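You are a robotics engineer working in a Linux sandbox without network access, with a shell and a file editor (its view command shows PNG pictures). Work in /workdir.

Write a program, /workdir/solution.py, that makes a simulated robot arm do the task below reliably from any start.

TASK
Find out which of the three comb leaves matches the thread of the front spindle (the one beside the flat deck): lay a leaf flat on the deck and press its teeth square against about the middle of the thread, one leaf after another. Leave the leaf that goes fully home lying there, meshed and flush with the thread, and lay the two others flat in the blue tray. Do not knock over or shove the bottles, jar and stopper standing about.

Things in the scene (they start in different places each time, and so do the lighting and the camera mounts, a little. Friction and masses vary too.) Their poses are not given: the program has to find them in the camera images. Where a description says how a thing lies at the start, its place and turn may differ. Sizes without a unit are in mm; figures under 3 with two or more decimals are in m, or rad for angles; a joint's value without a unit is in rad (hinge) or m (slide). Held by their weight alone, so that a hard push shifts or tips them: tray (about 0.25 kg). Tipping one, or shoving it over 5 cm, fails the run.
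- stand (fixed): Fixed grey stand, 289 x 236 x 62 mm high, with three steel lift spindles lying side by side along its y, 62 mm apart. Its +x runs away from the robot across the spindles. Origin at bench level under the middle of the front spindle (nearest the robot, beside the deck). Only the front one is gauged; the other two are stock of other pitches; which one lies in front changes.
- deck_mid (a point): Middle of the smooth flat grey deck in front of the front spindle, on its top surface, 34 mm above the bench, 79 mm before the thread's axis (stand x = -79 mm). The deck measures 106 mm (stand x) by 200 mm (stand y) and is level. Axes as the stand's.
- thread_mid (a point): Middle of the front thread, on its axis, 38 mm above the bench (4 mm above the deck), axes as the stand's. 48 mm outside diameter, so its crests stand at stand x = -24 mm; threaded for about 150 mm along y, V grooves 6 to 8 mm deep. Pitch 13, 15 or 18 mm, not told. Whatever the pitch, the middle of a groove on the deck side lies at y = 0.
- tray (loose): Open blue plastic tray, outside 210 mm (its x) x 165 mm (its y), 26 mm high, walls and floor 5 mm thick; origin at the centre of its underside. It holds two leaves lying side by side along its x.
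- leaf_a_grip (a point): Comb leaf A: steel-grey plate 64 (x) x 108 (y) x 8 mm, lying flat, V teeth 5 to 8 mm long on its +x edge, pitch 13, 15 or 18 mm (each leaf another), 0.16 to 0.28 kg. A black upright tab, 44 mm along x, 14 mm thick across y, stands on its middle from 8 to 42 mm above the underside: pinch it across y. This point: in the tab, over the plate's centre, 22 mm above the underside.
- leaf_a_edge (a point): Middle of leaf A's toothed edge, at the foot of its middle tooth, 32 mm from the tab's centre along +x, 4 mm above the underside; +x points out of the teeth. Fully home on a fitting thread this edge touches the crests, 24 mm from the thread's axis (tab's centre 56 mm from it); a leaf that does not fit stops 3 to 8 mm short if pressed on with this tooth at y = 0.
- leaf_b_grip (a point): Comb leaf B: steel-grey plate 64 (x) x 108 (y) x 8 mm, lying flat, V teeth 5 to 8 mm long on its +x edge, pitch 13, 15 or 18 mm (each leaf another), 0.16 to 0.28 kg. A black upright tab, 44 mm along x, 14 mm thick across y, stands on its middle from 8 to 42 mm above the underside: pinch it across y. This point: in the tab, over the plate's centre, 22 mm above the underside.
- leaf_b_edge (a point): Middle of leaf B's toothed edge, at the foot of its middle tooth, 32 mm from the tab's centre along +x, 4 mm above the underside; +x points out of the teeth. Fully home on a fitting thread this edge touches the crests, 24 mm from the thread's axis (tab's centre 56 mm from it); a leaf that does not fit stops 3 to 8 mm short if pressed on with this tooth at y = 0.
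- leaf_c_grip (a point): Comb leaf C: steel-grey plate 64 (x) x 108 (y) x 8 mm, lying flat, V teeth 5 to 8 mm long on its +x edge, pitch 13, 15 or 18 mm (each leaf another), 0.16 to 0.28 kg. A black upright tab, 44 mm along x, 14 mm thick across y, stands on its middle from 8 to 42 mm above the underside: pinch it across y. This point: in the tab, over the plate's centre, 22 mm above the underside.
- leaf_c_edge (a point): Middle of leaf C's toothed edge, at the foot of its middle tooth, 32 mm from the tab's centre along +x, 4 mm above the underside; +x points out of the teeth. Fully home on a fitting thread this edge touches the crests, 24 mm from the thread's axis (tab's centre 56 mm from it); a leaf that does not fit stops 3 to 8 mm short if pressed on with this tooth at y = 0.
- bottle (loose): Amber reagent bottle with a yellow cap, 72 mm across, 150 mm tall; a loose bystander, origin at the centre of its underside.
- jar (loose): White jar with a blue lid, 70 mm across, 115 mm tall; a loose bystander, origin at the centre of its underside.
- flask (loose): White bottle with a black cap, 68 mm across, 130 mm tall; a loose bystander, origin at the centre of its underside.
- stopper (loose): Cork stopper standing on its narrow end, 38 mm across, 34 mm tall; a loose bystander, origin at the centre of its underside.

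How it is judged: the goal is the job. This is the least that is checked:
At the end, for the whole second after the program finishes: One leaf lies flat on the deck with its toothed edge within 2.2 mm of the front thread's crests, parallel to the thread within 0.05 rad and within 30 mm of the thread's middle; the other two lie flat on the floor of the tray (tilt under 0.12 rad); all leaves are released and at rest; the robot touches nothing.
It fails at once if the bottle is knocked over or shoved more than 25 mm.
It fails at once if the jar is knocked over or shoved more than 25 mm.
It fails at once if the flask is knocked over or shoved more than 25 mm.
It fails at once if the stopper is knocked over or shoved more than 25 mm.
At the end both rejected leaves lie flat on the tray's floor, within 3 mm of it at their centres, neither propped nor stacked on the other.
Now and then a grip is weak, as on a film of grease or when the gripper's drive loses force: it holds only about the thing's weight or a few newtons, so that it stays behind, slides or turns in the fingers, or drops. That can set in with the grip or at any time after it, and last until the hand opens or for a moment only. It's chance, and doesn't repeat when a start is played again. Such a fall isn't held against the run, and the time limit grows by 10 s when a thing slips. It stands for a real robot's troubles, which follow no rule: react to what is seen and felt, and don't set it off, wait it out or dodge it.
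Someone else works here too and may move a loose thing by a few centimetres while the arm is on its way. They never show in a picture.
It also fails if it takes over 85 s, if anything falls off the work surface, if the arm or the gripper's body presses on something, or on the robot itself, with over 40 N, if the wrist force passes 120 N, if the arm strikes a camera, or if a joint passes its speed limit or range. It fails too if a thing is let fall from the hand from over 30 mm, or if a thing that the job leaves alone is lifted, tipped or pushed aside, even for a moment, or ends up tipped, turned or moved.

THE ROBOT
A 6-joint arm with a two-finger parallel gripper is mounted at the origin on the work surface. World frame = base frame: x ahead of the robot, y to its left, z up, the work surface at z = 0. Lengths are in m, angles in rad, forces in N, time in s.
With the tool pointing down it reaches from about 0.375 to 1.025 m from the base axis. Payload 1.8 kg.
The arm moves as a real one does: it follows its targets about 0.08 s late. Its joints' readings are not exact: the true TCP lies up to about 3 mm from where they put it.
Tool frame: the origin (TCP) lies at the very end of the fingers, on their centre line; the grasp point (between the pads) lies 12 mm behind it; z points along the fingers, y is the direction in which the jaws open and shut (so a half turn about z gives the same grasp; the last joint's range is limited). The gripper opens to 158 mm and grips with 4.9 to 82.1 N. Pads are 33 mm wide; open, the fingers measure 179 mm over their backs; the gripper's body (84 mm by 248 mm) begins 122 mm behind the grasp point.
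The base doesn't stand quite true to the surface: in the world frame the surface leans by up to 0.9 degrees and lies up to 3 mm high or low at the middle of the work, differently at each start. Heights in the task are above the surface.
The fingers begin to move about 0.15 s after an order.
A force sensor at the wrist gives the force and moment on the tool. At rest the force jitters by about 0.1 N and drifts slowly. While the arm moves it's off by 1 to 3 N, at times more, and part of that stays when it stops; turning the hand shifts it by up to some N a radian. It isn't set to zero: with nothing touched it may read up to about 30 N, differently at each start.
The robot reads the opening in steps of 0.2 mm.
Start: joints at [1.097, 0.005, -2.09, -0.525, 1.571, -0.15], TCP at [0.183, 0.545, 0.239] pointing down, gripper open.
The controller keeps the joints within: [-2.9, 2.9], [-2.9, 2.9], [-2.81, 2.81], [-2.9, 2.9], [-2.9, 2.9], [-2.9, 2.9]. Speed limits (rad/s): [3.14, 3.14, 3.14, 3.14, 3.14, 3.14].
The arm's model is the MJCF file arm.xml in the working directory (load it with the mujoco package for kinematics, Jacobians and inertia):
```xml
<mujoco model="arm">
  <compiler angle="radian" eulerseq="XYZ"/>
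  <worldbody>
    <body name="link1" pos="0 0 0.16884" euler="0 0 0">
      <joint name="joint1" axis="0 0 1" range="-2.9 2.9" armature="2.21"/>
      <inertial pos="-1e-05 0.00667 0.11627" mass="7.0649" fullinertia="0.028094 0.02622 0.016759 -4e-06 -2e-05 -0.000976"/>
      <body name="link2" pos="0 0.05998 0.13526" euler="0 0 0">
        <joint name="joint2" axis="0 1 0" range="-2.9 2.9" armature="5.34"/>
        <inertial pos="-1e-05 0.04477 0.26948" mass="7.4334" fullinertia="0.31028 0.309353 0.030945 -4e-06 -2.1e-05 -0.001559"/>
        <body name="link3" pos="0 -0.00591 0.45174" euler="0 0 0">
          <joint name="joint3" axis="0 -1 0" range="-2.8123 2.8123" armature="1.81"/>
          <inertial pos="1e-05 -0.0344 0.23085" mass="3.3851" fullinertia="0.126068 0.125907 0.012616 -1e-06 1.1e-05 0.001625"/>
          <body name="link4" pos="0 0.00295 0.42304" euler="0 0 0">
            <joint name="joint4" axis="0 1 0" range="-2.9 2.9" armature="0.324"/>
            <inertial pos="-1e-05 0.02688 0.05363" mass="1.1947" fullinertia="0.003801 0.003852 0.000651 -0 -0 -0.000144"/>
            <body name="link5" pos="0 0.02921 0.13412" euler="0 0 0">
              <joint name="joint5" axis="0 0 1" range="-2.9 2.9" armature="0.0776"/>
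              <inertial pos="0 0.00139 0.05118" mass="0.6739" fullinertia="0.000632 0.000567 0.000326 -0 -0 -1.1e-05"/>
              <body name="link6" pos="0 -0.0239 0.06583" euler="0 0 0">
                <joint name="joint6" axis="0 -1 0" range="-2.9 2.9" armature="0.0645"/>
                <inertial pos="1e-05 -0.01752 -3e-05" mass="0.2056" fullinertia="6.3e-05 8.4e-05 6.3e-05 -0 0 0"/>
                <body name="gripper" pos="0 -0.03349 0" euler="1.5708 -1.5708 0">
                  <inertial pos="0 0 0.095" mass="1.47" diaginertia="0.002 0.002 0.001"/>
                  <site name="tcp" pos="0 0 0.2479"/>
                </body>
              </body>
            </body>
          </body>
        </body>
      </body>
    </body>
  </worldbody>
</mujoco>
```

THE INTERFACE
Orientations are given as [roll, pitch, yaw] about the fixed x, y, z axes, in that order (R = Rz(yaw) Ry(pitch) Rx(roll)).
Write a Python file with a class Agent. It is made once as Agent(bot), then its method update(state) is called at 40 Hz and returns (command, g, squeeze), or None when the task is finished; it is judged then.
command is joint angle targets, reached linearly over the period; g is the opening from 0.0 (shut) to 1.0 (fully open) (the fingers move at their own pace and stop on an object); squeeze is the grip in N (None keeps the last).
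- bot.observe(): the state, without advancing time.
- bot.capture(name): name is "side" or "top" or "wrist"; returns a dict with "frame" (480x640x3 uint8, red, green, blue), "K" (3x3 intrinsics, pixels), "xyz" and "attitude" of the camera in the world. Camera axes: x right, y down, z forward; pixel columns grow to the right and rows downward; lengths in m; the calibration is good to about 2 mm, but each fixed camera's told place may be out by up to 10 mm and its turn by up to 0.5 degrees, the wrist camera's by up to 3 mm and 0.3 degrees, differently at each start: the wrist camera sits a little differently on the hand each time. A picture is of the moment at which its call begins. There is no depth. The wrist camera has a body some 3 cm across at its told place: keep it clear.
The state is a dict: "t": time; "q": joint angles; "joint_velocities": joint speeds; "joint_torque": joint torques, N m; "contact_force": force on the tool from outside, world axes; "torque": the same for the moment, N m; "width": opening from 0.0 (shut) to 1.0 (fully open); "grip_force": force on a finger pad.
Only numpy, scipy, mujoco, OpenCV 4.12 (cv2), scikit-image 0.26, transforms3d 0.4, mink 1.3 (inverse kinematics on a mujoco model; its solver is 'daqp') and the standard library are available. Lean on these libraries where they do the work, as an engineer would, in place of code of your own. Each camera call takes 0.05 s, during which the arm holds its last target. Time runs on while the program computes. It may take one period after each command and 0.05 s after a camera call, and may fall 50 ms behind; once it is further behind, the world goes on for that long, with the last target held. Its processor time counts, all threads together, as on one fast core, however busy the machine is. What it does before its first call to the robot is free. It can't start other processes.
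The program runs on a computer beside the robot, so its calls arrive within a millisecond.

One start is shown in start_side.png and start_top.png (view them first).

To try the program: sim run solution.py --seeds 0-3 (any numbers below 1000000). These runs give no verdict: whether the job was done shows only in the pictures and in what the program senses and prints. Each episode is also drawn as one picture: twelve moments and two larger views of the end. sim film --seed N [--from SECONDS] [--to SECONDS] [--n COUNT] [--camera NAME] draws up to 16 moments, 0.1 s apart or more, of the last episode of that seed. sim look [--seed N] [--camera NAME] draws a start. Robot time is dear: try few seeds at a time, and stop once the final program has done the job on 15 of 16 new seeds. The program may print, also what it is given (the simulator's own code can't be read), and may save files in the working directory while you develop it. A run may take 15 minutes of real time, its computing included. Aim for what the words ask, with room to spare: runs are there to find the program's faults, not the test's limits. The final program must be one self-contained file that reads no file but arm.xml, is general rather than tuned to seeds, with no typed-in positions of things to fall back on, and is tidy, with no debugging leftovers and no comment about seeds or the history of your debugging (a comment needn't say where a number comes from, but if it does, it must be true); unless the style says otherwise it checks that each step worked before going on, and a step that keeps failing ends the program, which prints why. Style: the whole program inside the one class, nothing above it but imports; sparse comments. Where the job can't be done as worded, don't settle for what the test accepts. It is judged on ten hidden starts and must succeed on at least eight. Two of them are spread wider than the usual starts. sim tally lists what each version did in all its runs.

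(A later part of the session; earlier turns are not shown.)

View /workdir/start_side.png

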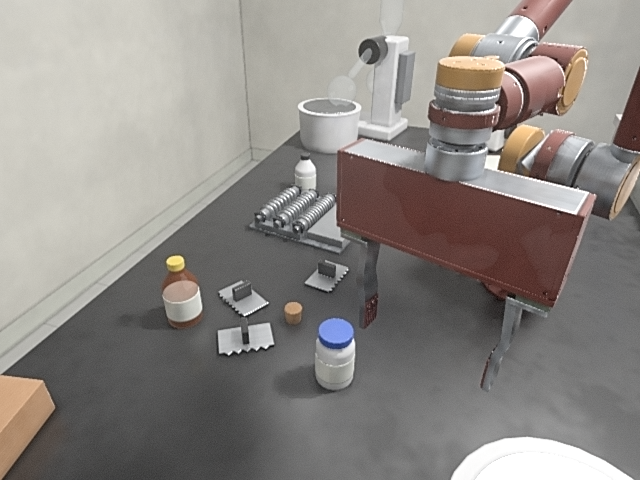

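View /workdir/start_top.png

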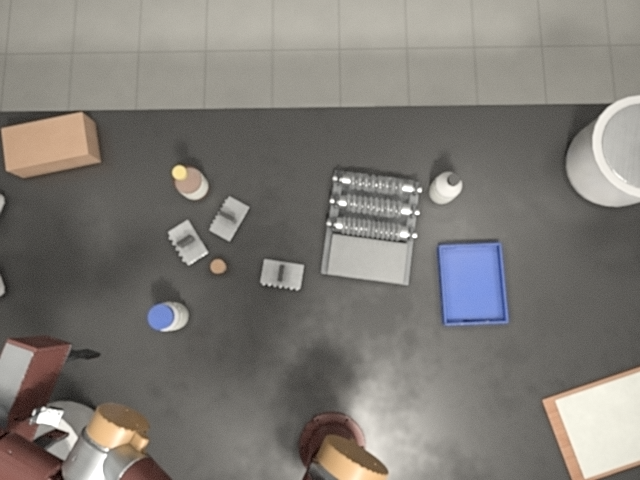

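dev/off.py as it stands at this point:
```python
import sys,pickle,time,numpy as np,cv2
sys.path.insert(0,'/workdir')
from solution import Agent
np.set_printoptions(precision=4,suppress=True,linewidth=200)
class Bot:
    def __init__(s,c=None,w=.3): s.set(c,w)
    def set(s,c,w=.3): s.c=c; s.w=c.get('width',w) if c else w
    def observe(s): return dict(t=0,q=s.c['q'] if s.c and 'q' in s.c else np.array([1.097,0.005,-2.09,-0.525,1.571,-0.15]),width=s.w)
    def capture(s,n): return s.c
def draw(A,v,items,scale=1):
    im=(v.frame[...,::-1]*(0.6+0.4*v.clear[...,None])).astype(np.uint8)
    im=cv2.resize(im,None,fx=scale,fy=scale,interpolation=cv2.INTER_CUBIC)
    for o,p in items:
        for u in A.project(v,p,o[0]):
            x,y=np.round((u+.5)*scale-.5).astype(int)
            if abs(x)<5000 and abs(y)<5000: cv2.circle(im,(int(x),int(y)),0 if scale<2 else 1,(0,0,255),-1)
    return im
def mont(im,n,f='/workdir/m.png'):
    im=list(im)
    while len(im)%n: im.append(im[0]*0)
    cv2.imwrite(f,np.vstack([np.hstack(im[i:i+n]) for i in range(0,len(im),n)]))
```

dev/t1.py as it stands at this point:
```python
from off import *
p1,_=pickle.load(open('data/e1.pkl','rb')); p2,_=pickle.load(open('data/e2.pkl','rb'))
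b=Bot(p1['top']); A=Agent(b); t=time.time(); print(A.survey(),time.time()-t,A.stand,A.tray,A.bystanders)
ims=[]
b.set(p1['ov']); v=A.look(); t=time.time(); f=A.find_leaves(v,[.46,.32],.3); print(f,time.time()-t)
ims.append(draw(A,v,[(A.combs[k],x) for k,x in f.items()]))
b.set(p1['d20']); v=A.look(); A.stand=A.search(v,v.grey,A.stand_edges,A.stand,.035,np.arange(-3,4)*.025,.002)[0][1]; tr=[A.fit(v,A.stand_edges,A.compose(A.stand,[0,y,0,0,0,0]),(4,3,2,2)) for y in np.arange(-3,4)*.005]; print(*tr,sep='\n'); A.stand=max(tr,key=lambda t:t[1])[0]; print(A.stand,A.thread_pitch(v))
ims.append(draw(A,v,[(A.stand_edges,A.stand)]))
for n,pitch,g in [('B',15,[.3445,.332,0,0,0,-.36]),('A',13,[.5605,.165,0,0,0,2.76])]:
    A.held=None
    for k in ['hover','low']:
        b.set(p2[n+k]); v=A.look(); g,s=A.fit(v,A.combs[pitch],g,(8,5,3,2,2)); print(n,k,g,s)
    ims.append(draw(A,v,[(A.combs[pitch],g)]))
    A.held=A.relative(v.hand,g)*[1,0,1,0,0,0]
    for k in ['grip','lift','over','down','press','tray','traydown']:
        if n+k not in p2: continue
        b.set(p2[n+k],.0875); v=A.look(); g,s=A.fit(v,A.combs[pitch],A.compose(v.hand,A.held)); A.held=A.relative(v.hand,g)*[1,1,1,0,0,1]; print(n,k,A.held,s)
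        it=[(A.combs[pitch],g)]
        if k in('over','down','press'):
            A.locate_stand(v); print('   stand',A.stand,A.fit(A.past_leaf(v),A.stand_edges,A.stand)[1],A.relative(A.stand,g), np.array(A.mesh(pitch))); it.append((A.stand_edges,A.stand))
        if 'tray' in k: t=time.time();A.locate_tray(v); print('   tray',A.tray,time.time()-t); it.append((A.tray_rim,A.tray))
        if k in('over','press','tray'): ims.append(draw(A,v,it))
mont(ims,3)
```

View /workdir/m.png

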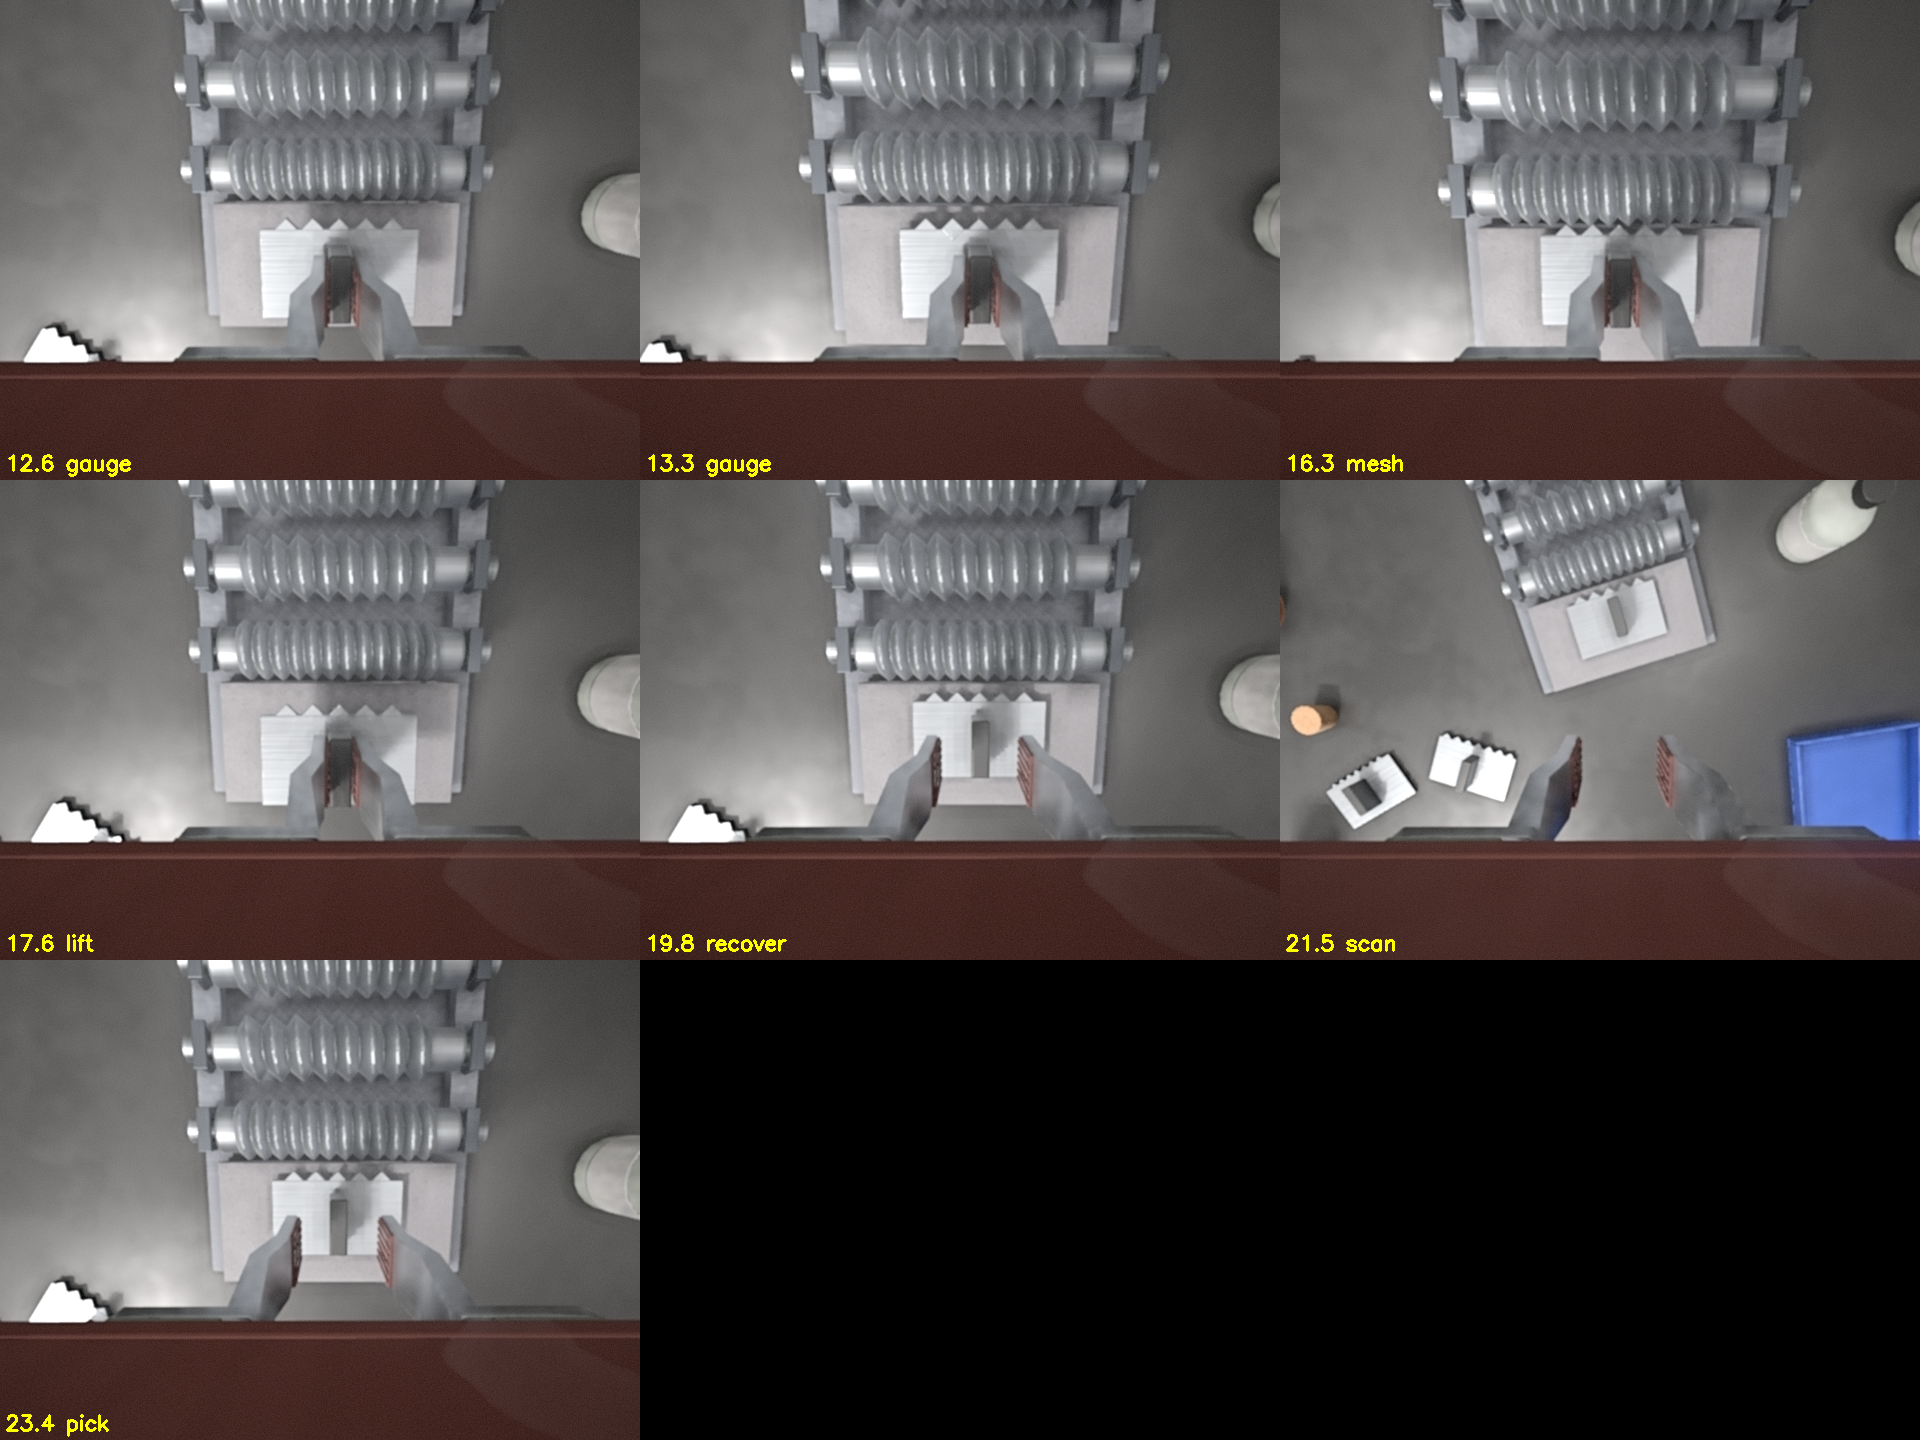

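```bash
cd /workdir; mkdir -p looks; for s in $(seq 10 57); do f=$(sim look --seed $s --camera top | awk '{print $2}'); mv $f looks/top_$s.png; done; ls looks | wc -l
cat > dev/t2.py <<'E'
from off import *
import glob
p1,_=pickle.load(open('data/e1.pkl','rb'))
ims=[]
for s in range(int(sys.argv[1]),int(sys.argv[2])):
    c=dict(p1['top']); c['frame']=cv2.imread(f'looks/top_{s}.png')[...,::-1].copy()
    A=Agent(Bot(c)); rec=[]; o=A.search
    def srch(*a,**k):
        r=o(*a,**k); rec.append(r); return r
    A.search=srch
    try: A.survey()
    except Exception as e: print(s,repr(e)); continue
    v=A.look('top')
    ring=lambda r:A.outline([(r*np.cos(a),r*np.sin(a),0) for a in np.linspace(0,6.283,17)])
    it=[(A.stand_shape,A.stand),(A.tray_rim,A.tray)]+[(A.plate,p) for _,p in rec[1]]+[(ring(b[2]),[*b[:2],0,0,0,0]) for b in A.bystanders.values()]
    ds={k:round(min(np.hypot(*(p[:2]-b[:2])) for _,p in rec[1]),3) for k,b in A.bystanders.items()}
    print(s,[[round(x[0],2) for x in r] for r in rec],{k:float(x) for k,x in ds.items()},'MISSING' if len(ds)<4 else '',A.stand[[0,1,5]],A.tray[[0,1,5]])
    im=draw(A,v,it)[70:410,80:560]; cv2.putText(im,str(s),(5,25),0,.7,(0,255,255),2); ims.append(im)
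mont(ims,4)
E
python dev/t2.py 10 34
```

View /workdir/m.png

```text
48
10 [[0.86], [0.95, 0.94, 0.9], [0.88]] {'bottle': 0.15, 'jar': 0.113, 'stopper': 0.123, 'flask': 0.613}  [ 0.664 -0.006 -0.2  ] [ 0.4773 -0.2897 -0.1349]
11 [[0.88], [0.96, 0.96, 0.93], [0.84]] {'bottle': 0.134, 'jar': 0.2, 'stopper': 0.113, 'flask': 0.408}  [ 0.484 -0.156 -0.2  ] [ 0.3873 -0.455  -0.0313]
12 [[0.91], [0.96, 0.95, 0.94], [0.77]] {'bottle': 0.126, 'jar': 0.206, 'stopper': 0.114, 'flask': 0.502}  [ 0.568 -0.006 -0.15 ] [ 0.4388 -0.2157 -0.1333]
13 [[0.89], [0.96, 0.94, 0.94], [0.85]] {'bottle': 0.183, 'jar': 0.192, 'stopper': 0.09, 'flask': 0.525}  [ 0.628 -0.09  -0.1  ] [ 0.3768 -0.3562  0.0195]
14 [[0.83], [0.96, 0.95, 0.93], [0.83]] {'bottle': 0.148, 'jar': 0.188, 'stopper': 0.107, 'flask': 0.477}  [ 0.508 -0.102  0.1  ] [ 0.4689 -0.4141  0.1386]
15 [[0.73], [0.94, 0.94, 0.94], [0.46]] {'bottle': 0.135, 'jar': 0.133, 'stopper': 0.131} MISSING [ 0.532 -0.054 -0.2  ] [ 0.4123 -0.4118 -0.0636]
16 [[0.72], [0.95, 0.93, 0.92], [0.83]] {'bottle': 0.132, 'jar': 0.124, 'stopper': 0.146, 'flask': 0.544}  [ 0.634  0.048 -0.05 ] [ 0.4321 -0.31    0.1212]
17 [[0.88], [0.95, 0.94, 0.93], [0.88]] {'bottle': 0.316, 'jar': 0.123, 'stopper': 0.146, 'flask': 0.421}  [ 0.586 -0.102 -0.1  ] [ 0.4939 -0.3287 -0.1346]
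18 [[0.85], [0.95, 0.95, 0.95], [0.87]] {'bottle': 0.112, 'jar': 0.188, 'stopper': 0.086, 'flask': 0.552}  [ 0.64  -0.018 -0.2  ] [ 0.5366 -0.3019  0.1104]
19 Failure('the tray is not in sight')
20 [[0.9], [0.96, 0.94, 0.94], [0.83]] {'bottle': 0.168, 'jar': 0.136, 'stopper': 0.12, 'flask': 0.636}  [0.532 0.024 0.   ] [ 0.4675 -0.2306  0.04  ]
21 [[0.83], [0.95, 0.95, 0.94], [0.81]] {'jar': 0.148, 'stopper': 0.093, 'flask': 0.544} MISSING [ 0.622 -0.12  -0.15 ] [ 0.4666 -0.3561  0.0238]
22 [[0.9], [0.97, 0.95, 0.93], [0.77]] {'jar': 0.118, 'stopper': 0.119, 'flask': 0.487} MISSING [ 0.634 -0.156  0.05 ] [ 0.5489 -0.4197  0.1485]
23 [[0.45], [0.95, 0.95, 0.94], [0.68]] {'bottle': 0.211, 'jar': 0.191, 'stopper': 0.122, 'flask': 0.641}  [ 0.598 -0.066 -0.2  ] [ 0.5152 -0.337   0.1133]
24 [[0.88], [0.96, 0.95, 0.94], [0.84]] {'bottle': 0.196, 'jar': 0.129, 'stopper': 0.124, 'flask': 0.616}  [ 0.514 -0.084 -0.05 ] [ 0.5732 -0.3328 -0.1158]
25 [[0.78], [0.95, 0.94, 0.93], [0.6]] {'jar': 0.13, 'stopper': 0.114, 'flask': 0.221} MISSING [ 0.688 -0.078 -0.05 ] [ 0.3818 -0.3298  0.1186]
26 [[0.88], [0.95, 0.94, 0.94], [0.85]] {'jar': 0.118, 'stopper': 0.077, 'flask': 0.448} MISSING [ 0.694 -0.078  0.05 ] [ 0.4353 -0.2929  0.0333]
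27 [[0.73], [0.95, 0.94, 0.94], [0.79]] {'bottle': 0.232, 'jar': 0.144, 'stopper': 0.092, 'flask': 0.561}  [ 0.646 -0.018 -0.1  ] [ 0.3957 -0.2861 -0.2196]
28 [[0.81], [0.96, 0.95, 0.92], [0.59]] {'jar': 0.11, 'stopper': 0.102, 'flask': 0.563} MISSING [ 0.616  0.012 -0.2  ] [ 0.3408 -0.2546 -0.0295]
29 [[0.86], [0.97, 0.94, 0.93], [0.82]] {'jar': 0.136, 'stopper': 0.194, 'flask': 0.588} MISSING [ 0.64   0.036 -0.1  ] [ 0.378  -0.2372  0.0399]
30 [[0.88], [0.95, 0.95, 0.92], [0.82]] {'bottle': 0.195, 'jar': 0.133, 'stopper': 0.106, 'flask': 0.457}  [ 0.55  -0.084  0.05 ] [ 0.5687 -0.3818 -0.0593]
31 [[0.88], [0.95, 0.95, 0.94], [0.87]] {'bottle': 0.177, 'jar': 0.139, 'stopper': 0.116, 'flask': 0.624}  [ 0.664 -0.06  -0.05 ] [ 0.3838 -0.2736  0.0136]
32 [[0.87], [0.95, 0.93, 0.9], [0.88]] {'bottle': 0.158, 'stopper': 0.085, 'flask': 0.625} MISSING [ 0.664  0.048 -0.05 ] [ 0.4625 -0.2685  0.1831]
33 [[0.89], [0.95, 0.93, 0.93], [0.87]] {'bottle': 0.245, 'jar': 0.125, 'stopper': 0.144, 'flask': 0.54}  [ 0.58  -0.162 -0.15 ] [ 0.4975 -0.4195 -0.0261]
```

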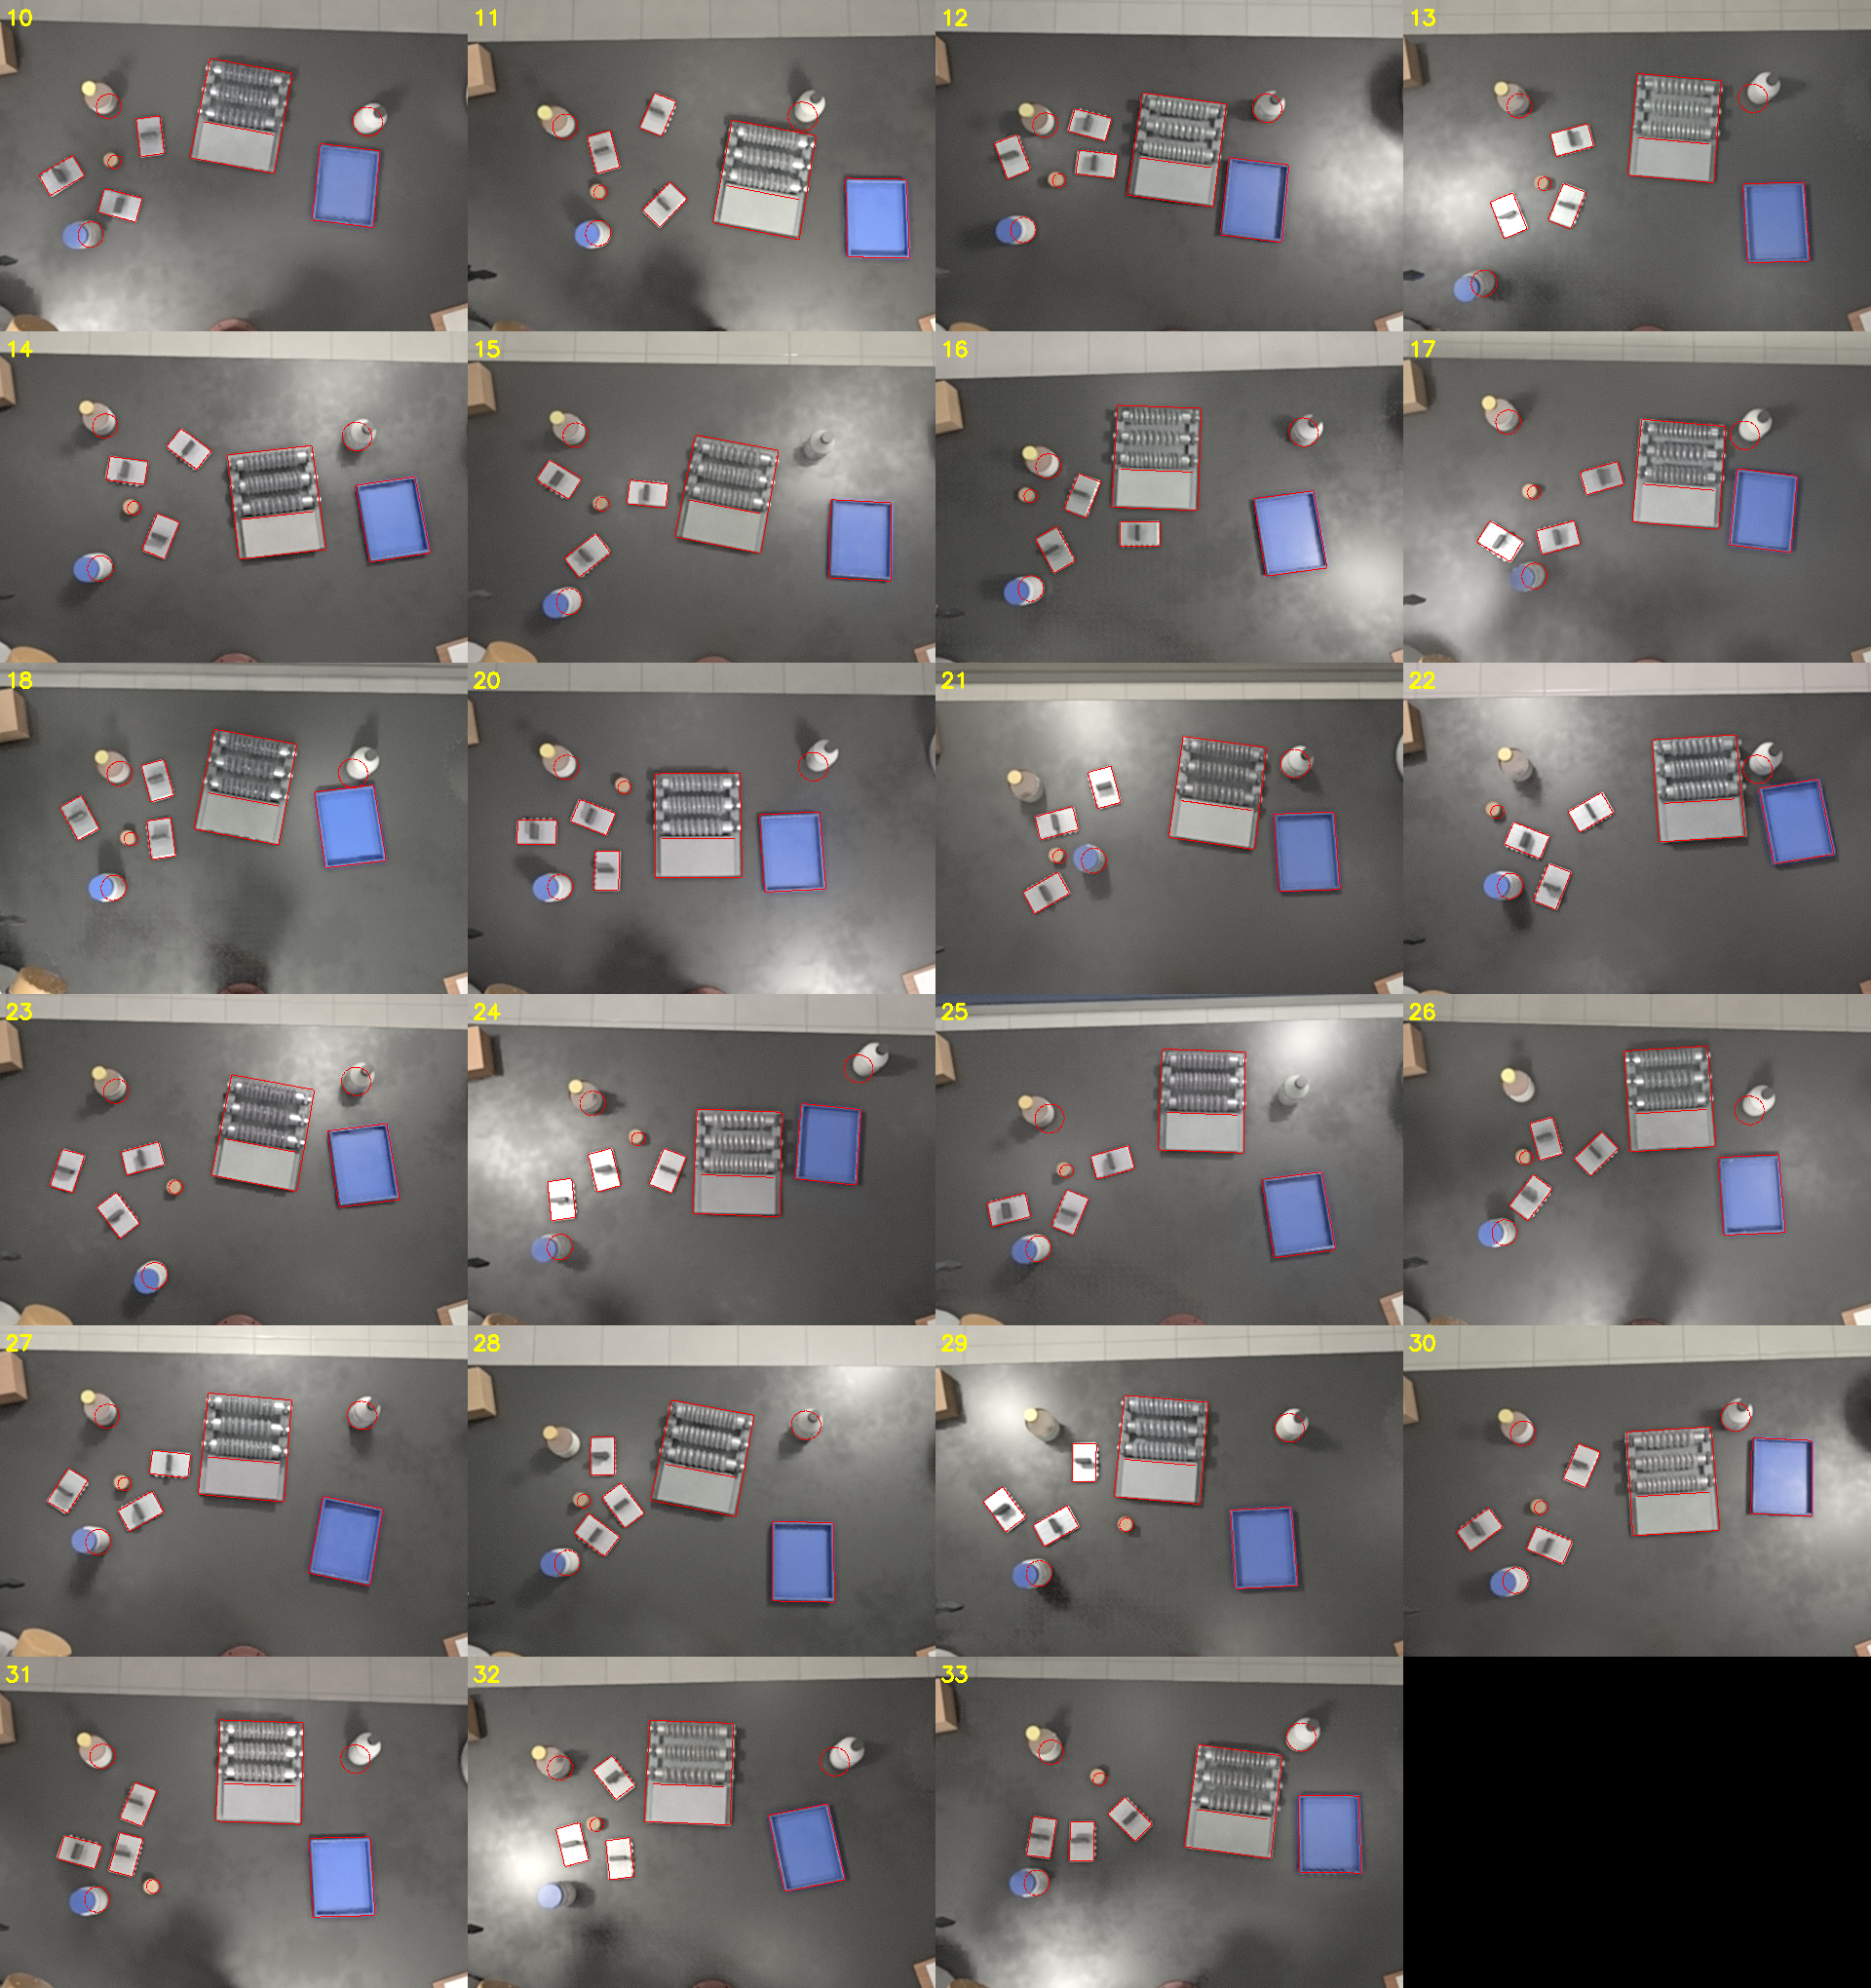

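```bash
cd /workdir; python - <<'E'
import sys; sys.path.insert(0,'dev')
from off import *
ims=[]
for s in (19,23,29,32):
    im=cv2.imread(f'looks/top_{s}.png'); b,g,r=cv2.split(im.astype(np.float32))
    ims+= [im, cv2.cvtColor(np.clip((b-r)*4,0,255).astype(np.uint8),cv2.COLOR_GRAY2BGR), cv2.cvtColor(np.clip((2*g-r-b)*4,0,255).astype(np.uint8),cv2.COLOR_GRAY2BGR)]
mont(ims,3)
E
```

View /workdir/m.png

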